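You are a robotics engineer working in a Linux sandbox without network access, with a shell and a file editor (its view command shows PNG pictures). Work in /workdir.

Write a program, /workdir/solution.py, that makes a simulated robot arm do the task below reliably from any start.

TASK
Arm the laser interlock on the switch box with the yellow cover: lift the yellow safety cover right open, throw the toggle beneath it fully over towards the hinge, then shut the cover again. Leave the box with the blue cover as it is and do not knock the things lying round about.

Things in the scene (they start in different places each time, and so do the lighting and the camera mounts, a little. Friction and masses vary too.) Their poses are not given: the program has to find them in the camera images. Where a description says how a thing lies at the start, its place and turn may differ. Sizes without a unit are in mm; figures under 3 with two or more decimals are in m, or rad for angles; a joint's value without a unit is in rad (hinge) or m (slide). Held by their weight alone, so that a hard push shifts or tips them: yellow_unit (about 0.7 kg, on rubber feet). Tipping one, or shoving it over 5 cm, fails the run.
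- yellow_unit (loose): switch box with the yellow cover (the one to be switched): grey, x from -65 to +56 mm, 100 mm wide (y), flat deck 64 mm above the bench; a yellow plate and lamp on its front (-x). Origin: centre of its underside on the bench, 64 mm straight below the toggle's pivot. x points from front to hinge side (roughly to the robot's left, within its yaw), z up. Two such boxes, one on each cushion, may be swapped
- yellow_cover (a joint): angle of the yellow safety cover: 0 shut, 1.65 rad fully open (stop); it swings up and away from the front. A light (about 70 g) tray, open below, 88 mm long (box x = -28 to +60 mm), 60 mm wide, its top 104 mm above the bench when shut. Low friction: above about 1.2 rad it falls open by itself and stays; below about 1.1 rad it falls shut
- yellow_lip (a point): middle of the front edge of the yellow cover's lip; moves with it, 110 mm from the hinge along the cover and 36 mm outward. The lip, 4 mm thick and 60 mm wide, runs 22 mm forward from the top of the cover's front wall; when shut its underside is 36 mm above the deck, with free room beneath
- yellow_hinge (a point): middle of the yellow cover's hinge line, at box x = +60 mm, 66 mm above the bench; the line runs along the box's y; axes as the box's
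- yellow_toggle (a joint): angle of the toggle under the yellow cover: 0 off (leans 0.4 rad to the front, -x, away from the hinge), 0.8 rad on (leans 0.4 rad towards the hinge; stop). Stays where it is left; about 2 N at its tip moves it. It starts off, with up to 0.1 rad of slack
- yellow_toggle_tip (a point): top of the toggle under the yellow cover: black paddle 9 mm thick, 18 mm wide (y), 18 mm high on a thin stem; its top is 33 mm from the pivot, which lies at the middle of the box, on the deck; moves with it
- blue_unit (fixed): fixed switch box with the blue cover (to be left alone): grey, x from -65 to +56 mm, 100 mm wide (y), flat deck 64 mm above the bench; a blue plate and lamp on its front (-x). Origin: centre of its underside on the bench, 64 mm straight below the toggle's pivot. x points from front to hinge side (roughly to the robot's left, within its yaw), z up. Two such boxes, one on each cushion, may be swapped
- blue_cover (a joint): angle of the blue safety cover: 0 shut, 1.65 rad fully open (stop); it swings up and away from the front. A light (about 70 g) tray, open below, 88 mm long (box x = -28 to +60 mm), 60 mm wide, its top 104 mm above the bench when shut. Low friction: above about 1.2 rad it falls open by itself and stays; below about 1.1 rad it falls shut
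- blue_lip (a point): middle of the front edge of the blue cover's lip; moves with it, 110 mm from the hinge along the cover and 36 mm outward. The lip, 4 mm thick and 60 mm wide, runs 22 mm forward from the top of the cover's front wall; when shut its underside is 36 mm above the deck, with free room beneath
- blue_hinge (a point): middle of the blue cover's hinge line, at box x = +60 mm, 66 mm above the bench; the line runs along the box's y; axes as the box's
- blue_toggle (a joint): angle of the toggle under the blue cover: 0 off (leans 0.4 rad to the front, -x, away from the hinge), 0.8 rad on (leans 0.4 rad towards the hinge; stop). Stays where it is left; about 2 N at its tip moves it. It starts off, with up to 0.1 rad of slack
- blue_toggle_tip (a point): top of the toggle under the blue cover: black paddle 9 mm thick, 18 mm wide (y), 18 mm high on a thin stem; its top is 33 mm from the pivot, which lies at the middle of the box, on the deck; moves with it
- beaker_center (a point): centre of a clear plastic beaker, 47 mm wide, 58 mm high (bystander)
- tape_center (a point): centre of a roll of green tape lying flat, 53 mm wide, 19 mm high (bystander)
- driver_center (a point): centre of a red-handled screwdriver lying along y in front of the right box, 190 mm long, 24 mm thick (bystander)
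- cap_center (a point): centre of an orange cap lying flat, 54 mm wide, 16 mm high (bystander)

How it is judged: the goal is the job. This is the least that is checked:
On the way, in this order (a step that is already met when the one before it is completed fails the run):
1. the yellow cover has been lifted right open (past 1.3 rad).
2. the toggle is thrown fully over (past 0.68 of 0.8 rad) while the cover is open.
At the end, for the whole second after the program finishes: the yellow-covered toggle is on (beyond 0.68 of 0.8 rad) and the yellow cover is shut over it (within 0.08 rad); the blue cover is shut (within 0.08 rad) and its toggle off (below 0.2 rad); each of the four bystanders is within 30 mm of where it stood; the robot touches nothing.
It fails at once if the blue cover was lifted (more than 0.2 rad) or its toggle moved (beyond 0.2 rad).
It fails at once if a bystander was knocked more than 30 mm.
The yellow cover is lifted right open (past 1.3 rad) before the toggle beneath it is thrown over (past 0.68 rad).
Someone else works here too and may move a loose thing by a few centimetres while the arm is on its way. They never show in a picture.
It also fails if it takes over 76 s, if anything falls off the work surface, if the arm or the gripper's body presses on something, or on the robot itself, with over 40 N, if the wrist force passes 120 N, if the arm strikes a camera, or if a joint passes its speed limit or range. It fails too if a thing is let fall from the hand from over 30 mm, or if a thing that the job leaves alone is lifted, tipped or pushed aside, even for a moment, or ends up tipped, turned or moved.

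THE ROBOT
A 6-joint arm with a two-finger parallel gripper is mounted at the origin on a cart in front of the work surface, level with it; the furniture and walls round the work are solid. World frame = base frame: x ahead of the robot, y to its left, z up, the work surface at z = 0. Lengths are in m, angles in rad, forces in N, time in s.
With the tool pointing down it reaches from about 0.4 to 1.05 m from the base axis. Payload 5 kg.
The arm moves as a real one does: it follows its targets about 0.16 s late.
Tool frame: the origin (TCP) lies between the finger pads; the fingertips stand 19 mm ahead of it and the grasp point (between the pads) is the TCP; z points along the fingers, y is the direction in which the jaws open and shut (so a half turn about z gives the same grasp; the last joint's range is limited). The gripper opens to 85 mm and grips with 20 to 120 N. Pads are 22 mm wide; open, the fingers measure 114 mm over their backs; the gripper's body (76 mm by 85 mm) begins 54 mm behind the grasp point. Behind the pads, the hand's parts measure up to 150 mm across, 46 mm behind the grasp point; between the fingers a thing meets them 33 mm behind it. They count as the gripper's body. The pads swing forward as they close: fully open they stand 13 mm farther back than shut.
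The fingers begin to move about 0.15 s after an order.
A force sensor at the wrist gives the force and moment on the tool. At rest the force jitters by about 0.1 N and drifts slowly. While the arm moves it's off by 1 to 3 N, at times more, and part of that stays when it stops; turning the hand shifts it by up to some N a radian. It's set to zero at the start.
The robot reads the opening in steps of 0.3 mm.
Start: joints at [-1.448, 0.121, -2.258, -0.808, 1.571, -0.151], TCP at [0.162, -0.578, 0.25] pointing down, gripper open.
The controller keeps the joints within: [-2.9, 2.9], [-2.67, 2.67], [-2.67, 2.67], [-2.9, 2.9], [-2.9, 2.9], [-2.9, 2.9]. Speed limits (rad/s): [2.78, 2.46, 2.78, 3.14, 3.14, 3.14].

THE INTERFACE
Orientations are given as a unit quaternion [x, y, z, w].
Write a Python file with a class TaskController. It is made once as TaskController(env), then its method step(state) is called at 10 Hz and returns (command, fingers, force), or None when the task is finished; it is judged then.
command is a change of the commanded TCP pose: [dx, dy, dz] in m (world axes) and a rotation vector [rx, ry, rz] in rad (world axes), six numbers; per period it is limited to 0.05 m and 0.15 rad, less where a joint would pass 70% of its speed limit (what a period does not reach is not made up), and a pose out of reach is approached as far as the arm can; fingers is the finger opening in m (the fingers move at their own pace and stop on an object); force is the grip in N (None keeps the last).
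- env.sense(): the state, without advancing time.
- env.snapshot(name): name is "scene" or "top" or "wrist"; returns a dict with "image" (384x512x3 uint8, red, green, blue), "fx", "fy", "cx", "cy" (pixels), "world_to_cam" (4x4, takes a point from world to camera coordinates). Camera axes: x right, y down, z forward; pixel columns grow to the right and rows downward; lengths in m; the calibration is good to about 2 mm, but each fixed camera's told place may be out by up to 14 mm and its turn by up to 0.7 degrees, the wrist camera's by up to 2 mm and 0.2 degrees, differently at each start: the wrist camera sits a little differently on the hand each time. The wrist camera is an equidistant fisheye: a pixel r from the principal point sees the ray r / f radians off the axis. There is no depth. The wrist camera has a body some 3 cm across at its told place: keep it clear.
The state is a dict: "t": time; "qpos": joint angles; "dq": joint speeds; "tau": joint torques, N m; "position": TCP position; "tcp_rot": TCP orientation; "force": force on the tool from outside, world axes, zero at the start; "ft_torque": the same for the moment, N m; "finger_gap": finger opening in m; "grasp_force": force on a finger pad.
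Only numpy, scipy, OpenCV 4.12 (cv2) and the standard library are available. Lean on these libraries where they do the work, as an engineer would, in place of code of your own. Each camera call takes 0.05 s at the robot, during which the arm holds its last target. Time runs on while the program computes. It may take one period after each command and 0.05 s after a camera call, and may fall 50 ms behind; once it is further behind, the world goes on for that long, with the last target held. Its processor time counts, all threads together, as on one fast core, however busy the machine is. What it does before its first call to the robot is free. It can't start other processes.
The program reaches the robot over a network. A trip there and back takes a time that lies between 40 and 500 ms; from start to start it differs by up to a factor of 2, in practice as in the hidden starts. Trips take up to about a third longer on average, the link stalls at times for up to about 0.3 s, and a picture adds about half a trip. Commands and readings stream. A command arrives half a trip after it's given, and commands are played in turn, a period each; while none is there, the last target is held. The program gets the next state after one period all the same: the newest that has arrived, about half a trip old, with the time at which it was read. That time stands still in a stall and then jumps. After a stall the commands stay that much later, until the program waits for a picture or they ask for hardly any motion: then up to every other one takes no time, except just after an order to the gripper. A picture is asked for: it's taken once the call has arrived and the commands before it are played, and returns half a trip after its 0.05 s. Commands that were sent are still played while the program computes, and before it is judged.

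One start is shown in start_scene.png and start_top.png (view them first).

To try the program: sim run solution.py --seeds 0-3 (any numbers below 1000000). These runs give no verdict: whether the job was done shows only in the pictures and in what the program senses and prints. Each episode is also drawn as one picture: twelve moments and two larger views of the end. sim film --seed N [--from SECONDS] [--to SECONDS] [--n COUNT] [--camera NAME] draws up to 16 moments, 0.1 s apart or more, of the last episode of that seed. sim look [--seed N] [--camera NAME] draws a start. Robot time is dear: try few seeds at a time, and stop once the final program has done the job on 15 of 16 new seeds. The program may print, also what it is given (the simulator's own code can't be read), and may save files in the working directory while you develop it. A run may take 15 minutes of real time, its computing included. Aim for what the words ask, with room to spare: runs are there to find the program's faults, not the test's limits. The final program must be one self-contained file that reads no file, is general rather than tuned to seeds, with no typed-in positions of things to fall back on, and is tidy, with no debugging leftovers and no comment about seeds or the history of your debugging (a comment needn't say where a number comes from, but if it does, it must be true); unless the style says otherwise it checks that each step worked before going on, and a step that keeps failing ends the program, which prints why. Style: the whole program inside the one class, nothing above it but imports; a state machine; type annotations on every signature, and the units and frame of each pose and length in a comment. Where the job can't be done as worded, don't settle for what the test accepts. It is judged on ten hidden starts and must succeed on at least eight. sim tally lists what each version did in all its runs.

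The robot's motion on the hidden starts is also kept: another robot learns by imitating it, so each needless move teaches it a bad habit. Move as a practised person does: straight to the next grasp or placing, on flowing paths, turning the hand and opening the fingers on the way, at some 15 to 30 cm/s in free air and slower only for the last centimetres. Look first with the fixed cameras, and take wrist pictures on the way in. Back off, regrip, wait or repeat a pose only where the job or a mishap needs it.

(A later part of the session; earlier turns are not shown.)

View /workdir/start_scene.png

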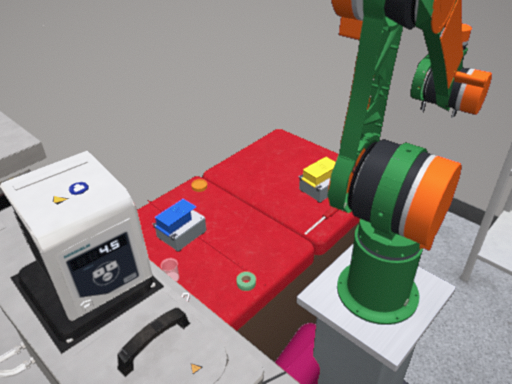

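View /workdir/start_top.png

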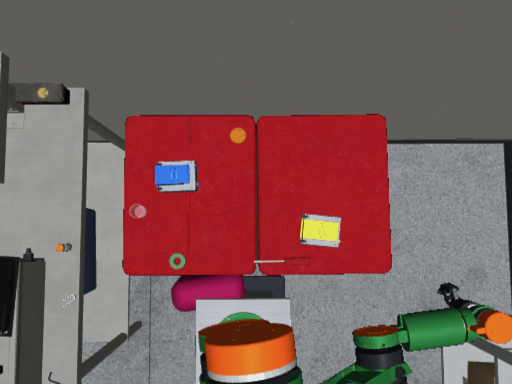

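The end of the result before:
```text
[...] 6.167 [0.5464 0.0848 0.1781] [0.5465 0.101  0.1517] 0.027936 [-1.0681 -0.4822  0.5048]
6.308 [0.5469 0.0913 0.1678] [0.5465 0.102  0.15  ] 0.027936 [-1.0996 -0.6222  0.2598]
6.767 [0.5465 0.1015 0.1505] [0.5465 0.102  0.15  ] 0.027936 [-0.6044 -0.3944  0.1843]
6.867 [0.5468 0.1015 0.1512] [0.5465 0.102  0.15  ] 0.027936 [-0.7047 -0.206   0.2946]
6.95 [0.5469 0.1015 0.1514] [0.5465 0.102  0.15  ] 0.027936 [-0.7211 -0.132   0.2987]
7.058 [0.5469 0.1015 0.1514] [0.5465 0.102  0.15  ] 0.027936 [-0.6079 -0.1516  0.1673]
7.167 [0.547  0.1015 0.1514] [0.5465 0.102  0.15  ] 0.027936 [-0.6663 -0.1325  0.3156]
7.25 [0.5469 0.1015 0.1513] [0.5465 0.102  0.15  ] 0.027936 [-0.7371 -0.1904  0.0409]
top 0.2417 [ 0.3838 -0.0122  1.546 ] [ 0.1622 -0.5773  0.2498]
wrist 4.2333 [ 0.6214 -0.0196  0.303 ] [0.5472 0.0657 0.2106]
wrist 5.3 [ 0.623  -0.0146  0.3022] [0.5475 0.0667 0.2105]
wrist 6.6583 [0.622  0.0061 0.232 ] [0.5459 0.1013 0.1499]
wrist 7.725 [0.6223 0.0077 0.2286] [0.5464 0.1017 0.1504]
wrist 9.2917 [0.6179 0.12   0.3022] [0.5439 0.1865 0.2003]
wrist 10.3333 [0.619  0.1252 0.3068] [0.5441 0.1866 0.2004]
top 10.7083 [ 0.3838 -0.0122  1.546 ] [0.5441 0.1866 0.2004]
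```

```bash
cd /workdir; mkdir -p dev/looks; for s in $(seq 10 39); do f=$(sim look --seed $s --camera top | awk '{print $2}'); mv $f dev/looks/t$s.png; done
cat > dev/dist.py <<'E'
import pickle,cv2,numpy as np,glob
d=pickle.load(open('dev/p0_0.pkl','rb'))['top'];T=np.linalg.inv(d['world_to_cam'])
ims=[]
for f in sorted(glob.glob('dev/looks/t*.png')):
    im=cv2.imread(f);ims.append(im[100:300,110:410]);hsv=cv2.cvtColor(im,cv2.COLOR_BGR2HSV);out=[]
    for lo,hi in(((22,100,120),(35,255,255)),((100,140,120),(120,255,255))):
        m=cv2.inRange(hsv,lo,hi)
        _,l,a,c=cv2.connectedComponentsWithStats(m); i=1+np.argmax(a[1:,4]); v,u=np.nonzero(l==i)
        ray=np.c_[(u-d['cx'])/d['fx'],(v-d['cy'])/d['fy'],np.ones(len(u))]@T[:3,:3].T
        P=T[:3,3]+ray*((.104-T[2,3])/ray[:,2:]); c=P.mean(0); e=np.linalg.eigh(np.cov(P[:,:2].T))[1][:,1]; e*=np.sign(e[1])
        out+=[c[0],c[1],np.arctan2(e[1],e[0])-np.pi/2,a[i,4],*np.median(hsv[v,u],0)]
    print(f[-7:],' '.join(f'{x:6.2f}' if abs(x)<5 else f'{x:4.0f}' for x in out))
cv2.imwrite('dev/v.png',np.vstack([np.hstack(ims[i:i+5]) for i in range(0,30,5)]))
E
python3 dev/dist.py
```

View /workdir/dev/v.png

```text
t10.png   0.65   0.19  -0.44  614   28  177  246   0.47  -0.33   0.03  584  109  171  222
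t11.png   0.44   0.04  -0.52  656   28  182  246   0.34  -0.31  -0.76  702  110  207  216
t12.png   0.56  -0.38  -0.72  644   30  168  238   0.56   0.06  -0.32  589  108  179  233
t13.png   0.48  -0.18  -0.25  679   30  158  237   0.63   0.17  -0.45  596  111  180  212
t14.png   0.48  -0.22  -0.17  680   27  175  248   0.62   0.18  -0.25  614  109  205  202
t15.png   0.48   0.11  -0.77  643   30  148  240   0.47  -0.41  -0.79  666  107  157  239
t16.png   0.59  -0.30   0.07  679   30  159  249   0.45   0.23   0.54  618  109  200  236
t17.png   0.61   0.10  -0.45  643   28  176  229   0.52  -0.37  -0.07  623  111  171  180
t18.png   0.53  -0.25  -0.14  666   26  180  243   0.60   0.11   0.05  591  109  192  198
t19.png   0.58  -0.16  -0.31  628   27  178  239   0.51   0.21  -0.13  574  113  173  186
t20.png   0.54  -0.27   0.06  608   23  192  203   0.56   0.06   0.13  613  110  208  156
t21.png   0.59   0.14  -0.45  622   29  173  237   0.48  -0.28  -0.83  628  109  186  225
t22.png   0.39  -0.29  -0.30  678   30  166  237   0.57   0.15  -0.06  596  108  185  234
t23.png   0.55   0.09  -0.84  606   26  188  241   0.64  -0.19   0.00  601  109  204  197
t24.png   0.49  -0.23  -0.39  687   30  153  248   0.54   0.07  -0.24  602  108  163  244
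t25.png   0.51   0.07  -0.08  626   24  192  225   0.51  -0.26   0.26  588  113  178  172
t26.png   0.55   0.20   0.22  654   30  160  244   0.52  -0.37  -0.44  642  110  173  233
t27.png   0.51  -0.32  -0.54  663   28  175  245   0.51   0.14  -0.76  585  110  200  215
t28.png   0.46   0.14  -0.75  632   26  177  240   0.46  -0.18   0.27  645  109  193  209
t29.png   0.47   0.18  -0.62  621   28  177  243   0.47  -0.23  -0.31  643  110  193  201
t30.png   0.43   0.20   0.34  642   26  186  239   0.51  -0.28  -0.73  626  110  200  196
t31.png   0.59  -0.28  -0.05  644   30  144  235   0.46   0.09  -0.29  615  109  181  232
t32.png   0.57  -0.20   0.13  668   30  170  231   0.50   0.04   0.01  633  109  197  227
t33.png   0.45  -0.36  -0.42  701   28  179  239   0.54   0.17   0.16  602  110  208  200
t34.png   0.45   0.17  -0.34  624   30  164  240   0.56  -0.25  -0.11  633  110  160  238
t35.png   0.37  -0.29   0.25  696   29  173  239   0.41   0.19   0.06  604  111  164  226
t36.png   0.45   0.03  -0.67  635   30  166  238   0.62  -0.19   0.10  634  110  187  227
t37.png   0.45  -0.40  -0.46  697   30  173  242   0.49   0.15  -0.21  606  108  184  237
t38.png   0.51   0.20   0.28  653   30  163  234   0.54  -0.23  -0.02  675  110  182  223
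t39.png   0.60  -0.32  -0.01  680   30  166  244   0.47   0.19  -0.56  592  108  195  237
```

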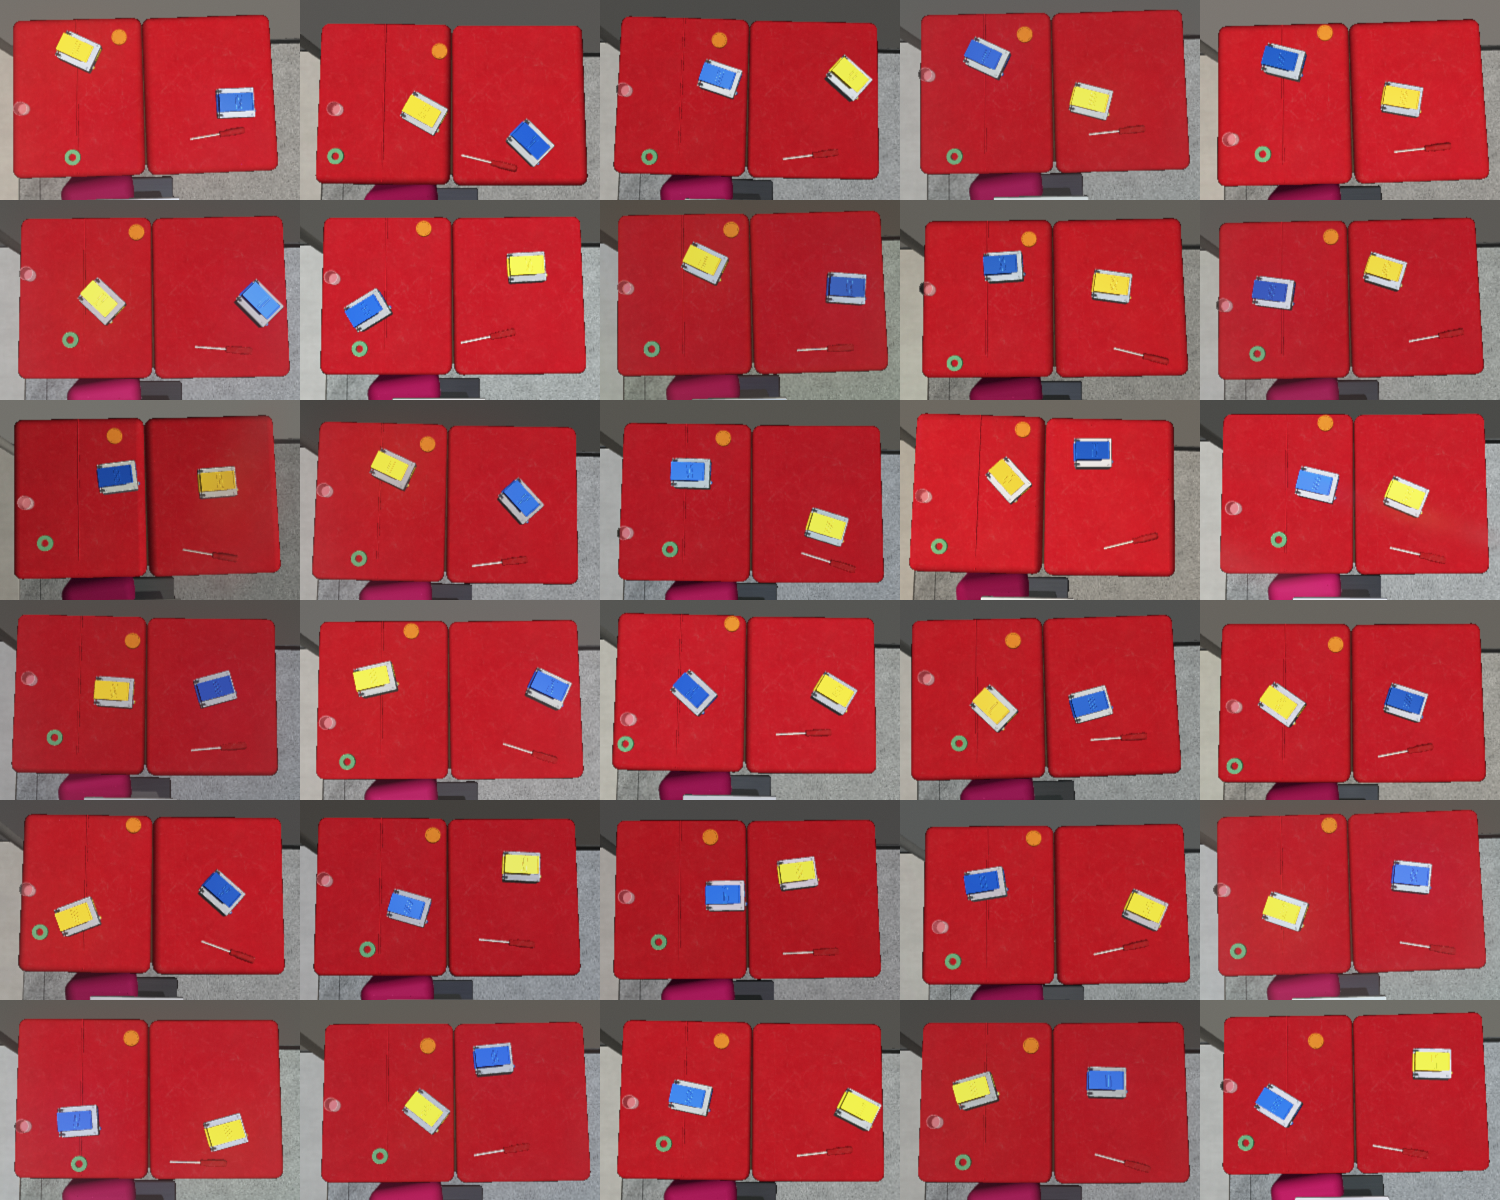

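```bash
cd /workdir; cat > dev/reach.py <<'E'
import numpy as np
from scipy.spatial.transform import Rotation as R
def ik(p,z):
    W=p-.2125*z; r=np.hypot(*W[:2]); q1=np.arctan2(W[1],W[0])-np.arcsin(.0903/r)
    y1=np.array([-np.sin(q1),np.cos(q1),0]); x1=np.array([np.cos(q1),np.sin(q1),0])
    a=np.cross(z,y1); a/=np.linalg.norm(a); J=W-.2575*a; rr=J@x1; h=J[2]-.3491
    D=np.hypot(rr,h); q3=np.arccos((D*D-.4156**2-.4133**2)/(2*.4156*.4133))
    return q3,np.arccos(-z@y1),rr,J[2]
for (x,y,yaw) in [(.44,.04,-.85),(.45,.03,-.67),(.46,.14,-.8),(.44,.04,-.3),(.41,.19,.06),(.43,.2,.5),(.34,-.31,-.76),(.37,-.29,.25),(.46,-.18,.3),(.42,-.18,-.8),(.55,.09,-.84),(.6,-.3,0),(.487,.123,-.35)]:
    B=R.from_euler('z',yaw+np.pi/2); print(x,y,yaw)
    for psi in (0,.2,.4,.6,.8):
        o=[]
        for (bx,bz,f) in [(-.11,.17,.7),(-.055,.105,.8),(.03,.17,.4),(.09,.18,.1),(-.02,.1,.4)]:
            z=B.apply([np.sin(f)*np.cos(psi),np.sin(psi),-np.cos(f)*np.cos(psi)])
            o.append('%.2f %.2f r%.2f z%.2f'%ik(np.array([x,y,0])+B.apply([bx,0,bz]),z))
        print('  ',psi,' | '.join(o))
E
python3 dev/reach.py
```

```text
0.44 0.04 -0.85
   0 3.06 2.27 r0.01 z0.32 | 2.76 2.35 r0.03 z0.20 | 2.78 1.89 r0.14 z0.30 | 2.57 1.64 r0.23 z0.37 | 2.79 1.91 r0.10 z0.24
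   0.2 2.98 2.27 r0.06 z0.38 | 2.89 2.39 r0.07 z0.27 | 2.74 2.01 r0.16 z0.35 | 2.49 1.78 r0.26 z0.41 | 2.80 2.02 r0.13 z0.29
   0.4 2.79 2.25 r0.12 z0.43 | 2.83 2.38 r0.13 z0.34 | 2.64 2.10 r0.20 z0.40 | 2.39 1.90 r0.29 z0.44 | 2.73 2.08 r0.17 z0.34
   0.6 2.60 2.20 r0.19 z0.46 | 2.64 2.35 r0.20 z0.38 | 2.49 2.16 r0.25 z0.43 | 2.26 2.01 r0.33 z0.46 | 2.58 2.12 r0.23 z0.38
   0.8 2.41 2.15 r0.27 z0.48 | 2.43 2.29 r0.28 z0.40 | 2.30 2.19 r0.32 z0.46 | 2.11 2.09 r0.39 z0.48 | 2.40 2.14 r0.29 z0.40
0.45 0.03 -0.67
   0 2.97 2.27 r0.07 z0.35 | 2.83 2.37 r0.08 z0.25 | 2.76 1.93 r0.15 z0.32 | 2.56 1.65 r0.23 z0.38 | 2.78 1.95 r0.12 z0.26
   0.2 2.80 2.23 r0.13 z0.41 | 2.82 2.36 r0.13 z0.32 | 2.68 2.01 r0.19 z0.37 | 2.47 1.77 r0.27 z0.42 | 2.74 2.01 r0.16 z0.32
   0.4 2.61 2.18 r0.19 z0.45 | 2.66 2.31 r0.20 z0.37 | 2.55 2.07 r0.23 z0.42 | 2.34 1.86 r0.31 z0.45 | 2.62 2.04 r0.21 z0.36
   0.6 2.42 2.12 r0.26 z0.48 | 2.46 2.25 r0.27 z0.40 | 2.37 2.09 r0.29 z0.46 | 2.20 1.94 r0.36 z0.48 | 2.46 2.04 r0.27 z0.40
   0.8 2.24 2.05 r0.33 z0.49 | 2.26 2.18 r0.35 z0.42 | 2.18 2.10 r0.36 z0.48 | 2.03 2.00 r0.41 z0.49 | 2.27 2.04 r0.34 z0.42
0.46 0.14 -0.8
   0 2.92 2.22 r0.02 z0.26 | 2.61 2.26 r0.07 z0.14 | 2.68 1.84 r0.18 z0.29 | 2.45 1.63 r0.28 z0.37 | 2.70 1.86 r0.13 z0.22
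   0.2 3.01 2.29 r0.05 z0.32 | 2.74 2.38 r0.08 z0.21 | 2.66 2.00 r0.19 z0.33 | 2.40 1.79 r0.30 z0.40 | 2.72 2.01 r0.15 z0.27
   0.4 2.89 2.32 r0.10 z0.39 | 2.81 2.44 r0.12 z0.28 | 2.60 2.12 r0.22 z0.37 | 2.32 1.94 r0.32 z0.42 | 2.68 2.12 r0.18 z0.31
   0.6 2.69 2.32 r0.16 z0.44 | 2.71 2.45 r0.18 z0.34 | 2.48 2.22 r0.26 z0.41 | 2.21 2.06 r0.36 z0.45 | 2.58 2.19 r0.23 z0.35
   0.8 2.48 2.29 r0.24 z0.47 | 2.50 2.42 r0.26 z0.38 | 2.31 2.28 r0.32 z0.44 | 2.07 2.16 r0.40 z0.47 | 2.41 2.24 r0.29 z0.38
0.44 0.04 -0.3
   0 2.72 2.20 r0.16 z0.41 | 2.76 2.32 r0.16 z0.33 | 2.76 1.97 r0.16 z0.36 | 2.63 1.67 r0.21 z0.38 | 2.77 1.97 r0.15 z0.30
   0.2 2.54 2.12 r0.22 z0.45 | 2.60 2.24 r0.22 z0.38 | 2.62 1.97 r0.20 z0.41 | 2.50 1.72 r0.25 z0.43 | 2.66 1.95 r0.20 z0.35
   0.4 2.36 2.03 r0.29 z0.48 | 2.42 2.15 r0.29 z0.41 | 2.45 1.96 r0.26 z0.45 | 2.35 1.77 r0.30 z0.47 | 2.51 1.92 r0.26 z0.39
   0.6 2.19 1.94 r0.35 z0.49 | 2.24 2.06 r0.35 z0.42 | 2.26 1.94 r0.33 z0.48 | 2.18 1.80 r0.36 z0.49 | 2.33 1.89 r0.32 z0.42
   0.8 2.03 1.85 r0.41 z0.50 | 2.06 1.97 r0.42 z0.43 | 2.07 1.91 r0.40 z0.49 | 2.00 1.83 r0.42 z0.51 | 2.14 1.85 r0.39 z0.43
0.41 0.19 0.06
   0 2.69 2.20 r0.17 z0.41 | 2.73 2.32 r0.17 z0.33 | 2.73 1.97 r0.17 z0.36 | 2.61 1.67 r0.22 z0.38 | 2.74 1.97 r0.16 z0.30
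   0.2 2.51 2.12 r0.23 z0.45 | 2.57 2.24 r0.23 z0.38 | 2.59 1.97 r0.22 z0.41 | 2.48 1.72 r0.26 z0.43 | 2.63 1.95 r0.21 z0.35
   0.4 2.34 2.03 r0.30 z0.48 | 2.39 2.15 r0.30 z0.41 | 2.42 1.96 r0.27 z0.45 | 2.32 1.77 r0.31 z0.47 | 2.48 1.92 r0.27 z0.39
   0.6 2.16 1.94 r0.36 z0.49 | 2.21 2.06 r0.37 z0.42 | 2.23 1.94 r0.34 z0.48 | 2.15 1.80 r0.37 z0.49 | 2.30 1.88 r0.33 z0.42
   0.8 1.99 1.85 r0.42 z0.50 | 2.03 1.97 r0.43 z0.43 | 2.04 1.91 r0.41 z0.50 | 1.97 1.82 r0.43 z0.51 | 2.11 1.84 r0.40 z0.43
0.43 0.2 0.5
   0 2.32 2.09 r0.31 z0.45 | 2.39 2.19 r0.30 z0.39 | 2.59 1.94 r0.22 z0.40 | 2.62 1.67 r0.21 z0.39 | 2.58 1.93 r0.23 z0.34
   0.2 2.16 1.97 r0.37 z0.48 | 2.23 2.07 r0.36 z0.41 | 2.43 1.87 r0.27 z0.45 | 2.47 1.65 r0.26 z0.44 | 2.44 1.84 r0.28 z0.38
   0.4 2.01 1.85 r0.42 z0.50 | 2.07 1.95 r0.42 z0.43 | 2.26 1.80 r0.33 z0.48 | 2.30 1.63 r0.31 z0.48 | 2.28 1.76 r0.34 z0.41
   0.6 1.85 1.73 r0.47 z0.50 | 1.91 1.83 r0.47 z0.43 | 2.08 1.73 r0.39 z0.50 | 2.12 1.61 r0.38 z0.50 | 2.11 1.68 r0.40 z0.43
   0.8 1.70 1.62 r0.53 z0.50 | 1.76 1.72 r0.52 z0.43 | 1.90 1.67 r0.46 z0.50 | 1.93 1.59 r0.44 z0.51 | 1.93 1.61 r0.46 z0.43
0.34 -0.31 -0.76
   0 2.41 2.11 r0.28 z0.45 | 2.48 2.21 r0.27 z0.38 | 2.65 1.95 r0.20 z0.40 | 2.64 1.67 r0.20 z0.39 | 2.64 1.94 r0.21 z0.34
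   0.2 2.25 1.99 r0.34 z0.48 | 2.31 2.10 r0.33 z0.41 | 2.49 1.89 r0.25 z0.44 | 2.49 1.66 r0.25 z0.44 | 2.50 1.86 r0.26 z0.38
   0.4 2.09 1.88 r0.39 z0.49 | 2.15 1.98 r0.39 z0.43 | 2.31 1.83 r0.31 z0.47 | 2.32 1.66 r0.30 z0.48 | 2.34 1.79 r0.32 z0.41
   0.6 1.93 1.77 r0.45 z0.50 | 1.99 1.87 r0.44 z0.43 | 2.13 1.77 r0.37 z0.49 | 2.14 1.65 r0.37 z0.50 | 2.17 1.72 r0.38 z0.43
   0.8 1.78 1.66 r0.50 z0.50 | 1.83 1.76 r0.50 z0.43 | 1.95 1.71 r0.44 z0.50 | 1.96 1.63 r0.43 z0.51 | 1.99 1.65 r0.44 z0.43
0.37 -0.29 0.25
   0 1.85 1.76 r0.48 z0.49 | 1.95 1.80 r0.46 z0.43 | 2.44 1.73 r0.26 z0.46 | 2.74 1.62 r0.15 z0.41 | 2.37 1.72 r0.31 z0.39
   0.2 1.78 1.61 r0.50 z0.50 | 1.88 1.65 r0.48 z0.44 | 2.35 1.58 r0.30 z0.47 | 2.64 1.47 r0.19 z0.44 | 2.29 1.56 r0.34 z0.40
   0.4 1.71 1.46 r0.52 z0.50 | 1.80 1.50 r0.51 z0.44 | 2.25 1.43 r0.33 z0.48 | 2.53 1.33 r0.23 z0.46 | 2.21 1.41 r0.37 z0.41
   0.6 1.63 1.31 r0.55 z0.50 | 1.73 1.36 r0.53 z0.44 | 2.15 1.30 r0.37 z0.49 | 2.40 1.21 r0.27 z0.48 | 2.11 1.27 r0.40 z0.42
   0.8 1.56 1.16 r0.57 z0.49 | 1.67 1.22 r0.55 z0.43 | 2.05 1.17 r0.41 z0.49 | 2.26 1.11 r0.32 z0.49 | 2.01 1.14 r0.44 z0.42
0.46 -0.18 0.3
   0 1.89 1.87 r0.46 z0.49 | 1.99 1.92 r0.45 z0.43 | 2.42 1.81 r0.28 z0.45 | 2.66 1.64 r0.19 z0.41 | 2.36 1.79 r0.31 z0.38
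   0.2 1.79 1.72 r0.50 z0.50 | 1.88 1.78 r0.48 z0.43 | 2.30 1.67 r0.32 z0.47 | 2.53 1.52 r0.23 z0.44 | 2.25 1.65 r0.35 z0.40
   0.4 1.68 1.57 r0.53 z0.50 | 1.77 1.64 r0.52 z0.44 | 2.17 1.54 r0.36 z0.49 | 2.39 1.41 r0.28 z0.47 | 2.14 1.51 r0.39 z0.42
   0.6 1.58 1.43 r0.56 z0.50 | 1.67 1.50 r0.55 z0.44 | 2.04 1.42 r0.41 z0.50 | 2.24 1.32 r0.33 z0.49 | 2.01 1.39 r0.44 z0.42
   0.8 1.47 1.30 r0.60 z0.50 | 1.57 1.37 r0.58 z0.43 | 1.90 1.31 r0.46 z0.50 | 2.08 1.24 r0.39 z0.50 | 1.88 1.27 r0.48 z0.43
0.42 -0.18 -0.8
   0 2.70 2.21 r0.17 z0.41 | 2.73 2.33 r0.17 z0.33 | 2.72 1.97 r0.17 z0.36 | 2.59 1.67 r0.22 z0.38 | 2.73 1.97 r0.16 z0.30
   0.2 2.52 2.13 r0.23 z0.45 | 2.58 2.25 r0.23 z0.37 | 2.59 1.98 r0.22 z0.41 | 2.47 1.73 r0.26 z0.43 | 2.63 1.95 r0.21 z0.35
   0.4 2.34 2.04 r0.30 z0.48 | 2.40 2.17 r0.30 z0.40 | 2.42 1.97 r0.28 z0.45 | 2.31 1.77 r0.31 z0.47 | 2.47 1.93 r0.27 z0.39
   0.6 2.17 1.95 r0.36 z0.49 | 2.21 2.08 r0.36 z0.42 | 2.23 1.95 r0.34 z0.48 | 2.14 1.81 r0.37 z0.49 | 2.29 1.90 r0.33 z0.42
   0.8 2.00 1.87 r0.42 z0.50 | 2.03 1.98 r0.43 z0.43 | 2.04 1.92 r0.41 z0.49 | 1.96 1.83 r0.44 z0.51 | 2.10 1.86 r0.40 z0.43
0.55 0.09 -0.84
   0 2.77 2.21 r0.12 z0.25 | 2.50 2.26 r0.16 z0.14 | 2.49 1.85 r0.26 z0.29 | 2.26 1.63 r0.35 z0.37 | 2.53 1.87 r0.22 z0.23
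   0.2 2.79 2.29 r0.14 z0.32 | 2.59 2.37 r0.17 z0.20 | 2.46 2.00 r0.28 z0.33 | 2.19 1.79 r0.37 z0.40 | 2.53 2.01 r0.24 z0.27
   0.4 2.68 2.33 r0.19 z0.38 | 2.60 2.44 r0.21 z0.27 | 2.38 2.12 r0.31 z0.37 | 2.10 1.93 r0.40 z0.43 | 2.47 2.11 r0.27 z0.32
   0.6 2.49 2.33 r0.25 z0.43 | 2.48 2.45 r0.27 z0.34 | 2.25 2.21 r0.35 z0.41 | 1.98 2.04 r0.44 z0.45 | 2.35 2.19 r0.32 z0.36
   0.8 2.27 2.31 r0.33 z0.46 | 2.27 2.43 r0.35 z0.38 | 2.07 2.27 r0.41 z0.45 | 1.83 2.14 r0.49 z0.47 | 2.18 2.23 r0.38 z0.39
0.6 -0.3 0
   0 1.52 2.01 r0.59 z0.47 | 1.60 2.08 r0.57 z0.41 | 2.00 1.88 r0.44 z0.43 | 2.18 1.66 r0.38 z0.40 | 1.94 1.87 r0.47 z0.36
   0.2 1.34 1.87 r0.64 z0.49 | 1.42 1.94 r0.62 z0.43 | 1.84 1.77 r0.49 z0.46 | 2.03 1.57 r0.43 z0.44 | 1.79 1.74 r0.52 z0.39
   0.4 1.15 1.73 r0.68 z0.50 | 1.24 1.80 r0.67 z0.43 | 1.66 1.65 r0.54 z0.49 | 1.86 1.48 r0.48 z0.48 | 1.63 1.63 r0.57 z0.42
   0.6 0.94 1.59 r0.72 z0.50 | 1.05 1.67 r0.71 z0.44 | 1.48 1.55 r0.59 z0.50 | 1.67 1.41 r0.54 z0.50 | 1.44 1.51 r0.62 z0.43
   0.8 0.70 1.46 r0.76 z0.50 | 0.84 1.53 r0.75 z0.43 | 1.27 1.45 r0.65 z0.50 | 1.46 1.35 r0.60 z0.51 | 1.24 1.41 r0.67 z0.43
0.487 0.123 -0.35
   0 2.77 2.26 r0.15 z0.36 | 2.71 2.37 r0.15 z0.26 | 2.63 1.95 r0.21 z0.33 | 2.45 1.66 r0.28 z0.38 | 2.65 1.96 r0.19 z0.27
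   0.2 2.61 2.22 r0.21 z0.42 | 2.63 2.34 r0.21 z0.33 | 2.53 2.01 r0.25 z0.38 | 2.34 1.75 r0.31 z0.42 | 2.58 2.00 r0.23 z0.33
   0.4 2.42 2.16 r0.27 z0.46 | 2.45 2.29 r0.28 z0.38 | 2.38 2.04 r0.30 z0.43 | 2.20 1.83 r0.36 z0.46 | 2.44 2.01 r0.28 z0.37
   0.6 2.22 2.09 r0.34 z0.48 | 2.25 2.22 r0.35 z0.41 | 2.19 2.05 r0.36 z0.46 | 2.04 1.89 r0.41 z0.48 | 2.27 2.01 r0.35 z0.40
   0.8 2.03 2.02 r0.41 z0.49 | 2.05 2.14 r0.43 z0.42 | 1.99 2.05 r0.43 z0.48 | 1.86 1.94 r0.47 z0.50 | 2.07 1.99 r0.42 z0.42
```

```bash
cd /workdir; cat > dev/v2.py <<'E'
import pickle,cv2,numpy as np,glob
from scipy.spatial.transform import Rotation as R
rows=[]
for f in sorted(glob.glob('dev/p1_*.pkl'))[1:]:
    box,log,pics=pickle.load(open(f,'rb'))
    for i in (1,4):
        d=pics[i];st=d['st'];T=np.eye(4);T[:3,:3]=R.from_quat(st['tcp_rot']).as_matrix();T[:3,3]=st['position']
        print((np.linalg.inv(T)@np.linalg.inv(d['world_to_cam'])).round(4))
    d=pics[4];im=cv2.resize(d['image'][120:330,170:370,::-1],None,fx=4,fy=4,interpolation=cv2.INTER_CUBIC)
    M=d['world_to_cam']@T
    for x in(-.011,.011):
      for y in(-.014,.014):
        for z in(.0175,-.02):
            c=M[:3]@[x,y,z,1];r=np.hypot(*c[:2]);a=np.arctan2(r,c[2]);u=d['cx']+d['fx']*a*c[0]/r;v=d['cy']+d['fy']*a*c[1]/r
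            cv2.circle(im,(int((u-170+.5)*4),int((v-120+.5)*4)),3,(0,255,0),-1)
    rows.append(im)
    print(d['image'][250,205:305:2].max(1))
cv2.imwrite('dev/v.png',np.hstack(rows))
E
python3 dev/v2.py
```

View /workdir/dev/v.png

```text
[[-0.003  -0.9579 -0.2871  0.073 ]
 [ 1.     -0.0038  0.002   0.0066]
 [-0.003  -0.2871  0.9579 -0.1258]
 [ 0.      0.      0.      1.    ]]
[[ 1.500e-03 -9.574e-01 -2.889e-01  7.320e-02]
 [ 1.000e+00  1.500e-03  5.000e-04  4.800e-03]
 [-1.000e-04 -2.889e-01  9.574e-01 -1.238e-01]
 [ 0.000e+00  0.000e+00  0.000e+00  1.000e+00]]
[ 96  95  97  92  50  32  30  31  28  81 202 236 244 244 244 244 244 244
 244 244 244 244 245 245 244 245 244 244 232 176 144 147 154 185 226 209
  83  46  33  78  99  96  98  97  92  53  41  43  43  42]
[[-0.0055 -0.9579 -0.2872  0.0719]
 [ 1.     -0.0062  0.0013  0.0073]
 [-0.003  -0.2871  0.9579 -0.1268]
 [ 0.      0.      0.      1.    ]]
[[ 1.600e-03 -9.573e-01 -2.890e-01  7.320e-02]
 [ 1.000e+00  1.500e-03  5.000e-04  4.800e-03]
 [-1.000e-04 -2.890e-01  9.573e-01 -1.238e-01]
 [ 0.000e+00  0.000e+00  0.000e+00  1.000e+00]]
[100  98 100  98  66  28  33  32  32  59 167 202 198 197 195 194 197 199
 197 212 229 237 236 217 158 151 193 197 197 197 196 199 200 207 213 214
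 105  47  33  52  96  98  95 101  98  84  36  38  41  42]
```

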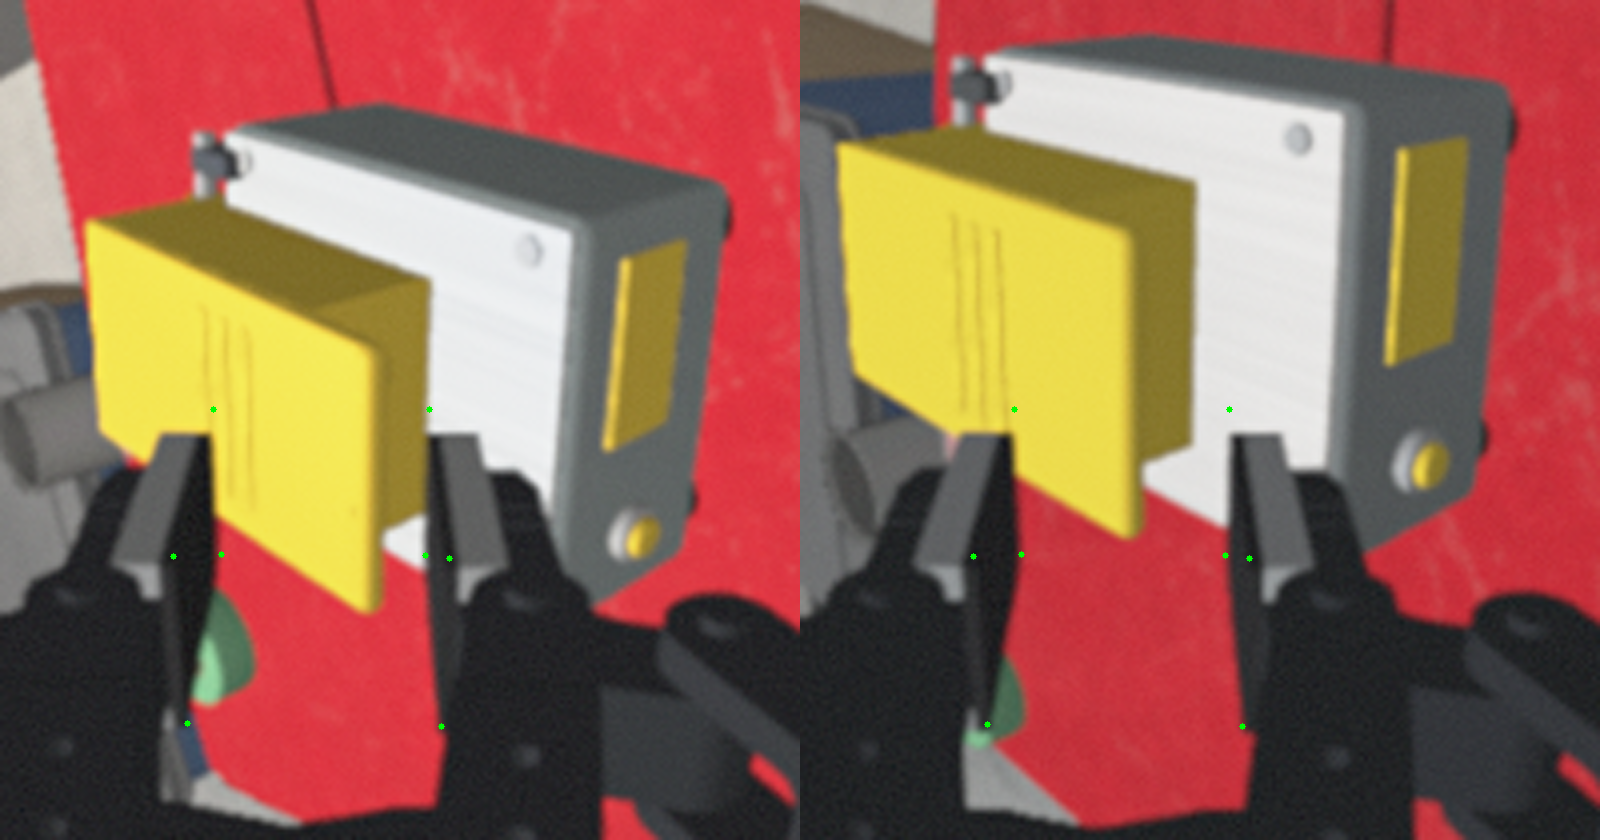

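```bash
cd /workdir; cat > dev/fit0.py <<'E'
import pickle,cv2,numpy as np,glob,itertools,time
from scipy.spatial.transform import Rotation as R
from scipy.optimize import least_squares
np.set_printoptions(precision=4,suppress=True,linewidth=200)
def rays(d,uv):
    p=(uv-[d['cx'],d['cy']])/[d['fx'],d['fy']];a=np.linalg.norm(p,axis=1,keepdims=True)
    return np.c_[p*np.sinc(a/np.pi),np.cos(a)]
def outline(d):
    im=d['image'].astype(np.float32);y=im[...,1]-im[...,2]
    hsv=cv2.cvtColor(d['image'],cv2.COLOR_RGB2HSV);m=cv2.inRange(hsv,(21,95,60),(36,255,255))
    m=cv2.morphologyEx(m,cv2.MORPH_OPEN,np.ones((3,3)))
    c=max(cv2.findContours(m,cv2.RETR_EXTERNAL,cv2.CHAIN_APPROX_NONE)[0],key=cv2.contourArea)[:,0].astype(np.float32)
    t=np.roll(c,-3,0)-np.roll(c,3,0);n=np.c_[-t[:,1],t[:,0]]/np.linalg.norm(t,axis=1,keepdims=True)
    s=np.arange(-3,3.01,.5,dtype=np.float32);g=c[:,None]+s[None,:,None]*n[:,None]
    pr=cv2.remap(y,g[...,0],g[...,1],cv2.INTER_LINEAR);out=cv2.remap(hsv[...,2],g[...,0],g[...,1],cv2.INTER_LINEAR)[:,-1]
    w=np.maximum(-np.diff(pr,axis=1),0)**2;off=w@(s[1:]-.25)/w.sum(1)
    return (c+n*off[:,None])[out>60]
def cub(x,y,z): return np.array(list(itertools.product(x,y,z)))
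def res(p,ry,W,rear):
    B=R.from_euler('z',p[2]);r=[]
    for c in (cub((-.028,rear),(-.03,.03),(.065,.104)),cub((-.05,rear),(-.03,.03),(.1,.104)),cub((.056,.064),(-.03,.03),(.062,.070))):
        P=B.apply(c)+[p[0],p[1],p[3]];P=P@W[:3,:3].T+W[:3,3]
        h=P[cv2.convexHull((P[:,:2]/P[:,2:]).astype(np.float32),returnPoints=False)[:,0]]
        n=np.cross(np.roll(h,-1,0),h);n/=np.linalg.norm(n,axis=1,keepdims=True)
        r.append((ry@n.T).max(1))
    return np.min(r,0)*297
ims=[]
for f in sorted(glob.glob('dev/p1_*.pkl')):
    (o,yaw),log,pics=pickle.load(open(f,'rb'));print(f)
    for d in pics[1:7]:
        uv=outline(d);ry=rays(d,uv);W=d['world_to_cam']
        a=least_squares(lambda p:res(np.r_[p,0],ry,W,.06),[o[0],o[1],yaw],loss='soft_l1',x_scale=[1,1,20])
        b=least_squares(lambda p:res(p,ry,W,p[4]),[*a.x,0,.06],loss='cauchy',x_scale=[1,1,20,1,1])
        print(a.x,np.median(abs(a.fun)).round(2),b.x,np.median(abs(b.fun)).round(2),len(uv))
    im=cv2.resize(d['image'][...,::-1],None,fx=3,fy=3)
    for q,r in zip(uv,b.fun): cv2.circle(im,tuple(((q+.5)*3).astype(int)),1,(0,255,0) if abs(r)<1 else (255,0,0),-1)
    ims.append(im[350:850,650:1250])
cv2.imwrite('dev/v.png',np.hstack(ims))
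E
python3 dev/fit0.py
cat > dev/pads.py <<'E'
import pickle,cv2,numpy as np,glob
from scipy.spatial.transform import Rotation as R
from scipy.ndimage import map_coordinates
def f(d,st):
    T=np.eye(4);T[:3,:3]=R.from_quat(st['tcp_rot']).as_matrix();T[:3,3]=st['position'];M=d['world_to_cam']@T;g=st['finger_gap']/2;o=[]
    for sg in(-1,1):
        ys=np.arange(-.004,.004,.0001);zs=np.linspace(-.015,.005,12)-(.011 if g>.04 else 0)
        Y,Z=np.meshgrid(sg*(g+ys),zs);c=np.stack([0*Y-.011,Y,Z],-1)@M[:3,:3].T+M[:3,3];r=np.hypot(c[...,0],c[...,1]);a=np.arctan2(r,c[...,2])/r*d['fx']
        p=map_coordinates(d['image'].max(2).astype(float),[d['cy']+a*c[...,1],d['cx']+a*c[...,0]],order=1)
        w=np.maximum(-np.diff(p,axis=1),0)**2;o.append(np.median(w@(ys[1:]-.00005)/w.sum(1))*sg*1e3)
    return np.round([*o,np.mean(o)],2)
for k in range(4):
    d=pickle.load(open(f'dev/p0_{k}.pkl','rb'));print(k,f(d['wrist'],d['st']))
for n in sorted(glob.glob('dev/p1_*.pkl')):
    _,log,pics=pickle.load(open(n,'rb'));print(n,*[f(pics[i],pics[i]['st']) for i in(2,4,6)])
E
python3 dev/pads.py
```

View /workdir/dev/v.png

```text
dev/p1_0.401_-0.236.pkl
[ 0.4094 -0.2579  1.8128] 0.76 [ 0.4064 -0.2536  1.7967 -0.0055  0.0608] 0.19 283
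[ 0.4094 -0.2579  1.8124] 0.77 [ 0.4064 -0.2537  1.7985 -0.0055  0.0607] 0.2 283
[ 0.4095 -0.2579  1.8053] 0.71 [ 0.4073 -0.2554  1.7945 -0.0031  0.0607] 0.13 335
[ 0.4095 -0.2578  1.8058] 0.72 [ 0.4074 -0.2554  1.7947 -0.003   0.0605] 0.15 343
[ 0.4097 -0.2597  1.8081] 0.78 [ 0.4082 -0.2597  1.8005 -0.005   0.0627] 0.09 426
[ 0.4096 -0.2598  1.8103] 0.79 [ 0.4082 -0.2599  1.8013 -0.0051  0.0628] 0.11 432
dev/p1_0.487_0.123.pkl
[0.4746 0.121  1.2325] 0.67 [ 0.4737  0.1271  1.2187 -0.006   0.0612] 0.09 252
[0.4746 0.1209 1.235 ] 0.68 [ 0.4737  0.1268  1.2197 -0.0059  0.0609] 0.09 256
[0.4745 0.1212 1.231 ] 0.74 [ 0.4731  0.1268  1.2133 -0.0043  0.0614] 0.18 284
[0.4744 0.1209 1.2319] 0.7 [ 0.473   0.1264  1.215  -0.004   0.0613] 0.19 272
[0.4734 0.1194 1.22  ] 0.73 [ 0.4712  0.1214  1.2197 -0.0056  0.0627] 0.09 330
[0.4734 0.1192 1.2197] 0.76 [ 0.471   0.1211  1.2202 -0.0058  0.0629] 0.09 330
dev/p1_0.543_0.207.pkl
[0.5329 0.2079 1.6047] 0.5 [ 0.5312  0.2117  1.595  -0.004   0.0606] 0.12 257
[0.5329 0.208  1.6044] 0.5 [ 0.5312  0.2117  1.5949 -0.0039  0.0604] 0.14 262
[0.5329 0.208  1.6024] 0.6 [ 0.531   0.2114  1.5905 -0.0029  0.0612] 0.19 301
[0.5329 0.2079 1.6033] 0.63 [ 0.531   0.2113  1.5911 -0.0028  0.0608] 0.18 302
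[0.5331 0.2054 1.5992] 0.61 [ 0.5314  0.206   1.5973 -0.0041  0.0625] 0.1 390
[0.5331 0.2053 1.5983] 0.6 [ 0.5314  0.2058  1.597  -0.0041  0.0626] 0.1 388
0 [-0.53 -0.41 -0.47]
1 [-1.38 -2.16 -1.77]
2 [ 0.46 -0.93 -0.24]
3 [ 0.74 -0.33  0.2 ]
dev/p1_0.401_-0.236.pkl [-1.9  -1.58 -1.74] [-1.91 -1.64 -1.78] [-1.75 -1.35 -1.55]
dev/p1_0.487_0.123.pkl [-0.27 -0.32 -0.3 ] [-0.12 -0.24 -0.18] [-0.18 -0.21 -0.2 ]
dev/p1_0.543_0.207.pkl [0.09 0.12 0.1 ] [0.19 0.14 0.16] [0.08 0.17 0.12]
```

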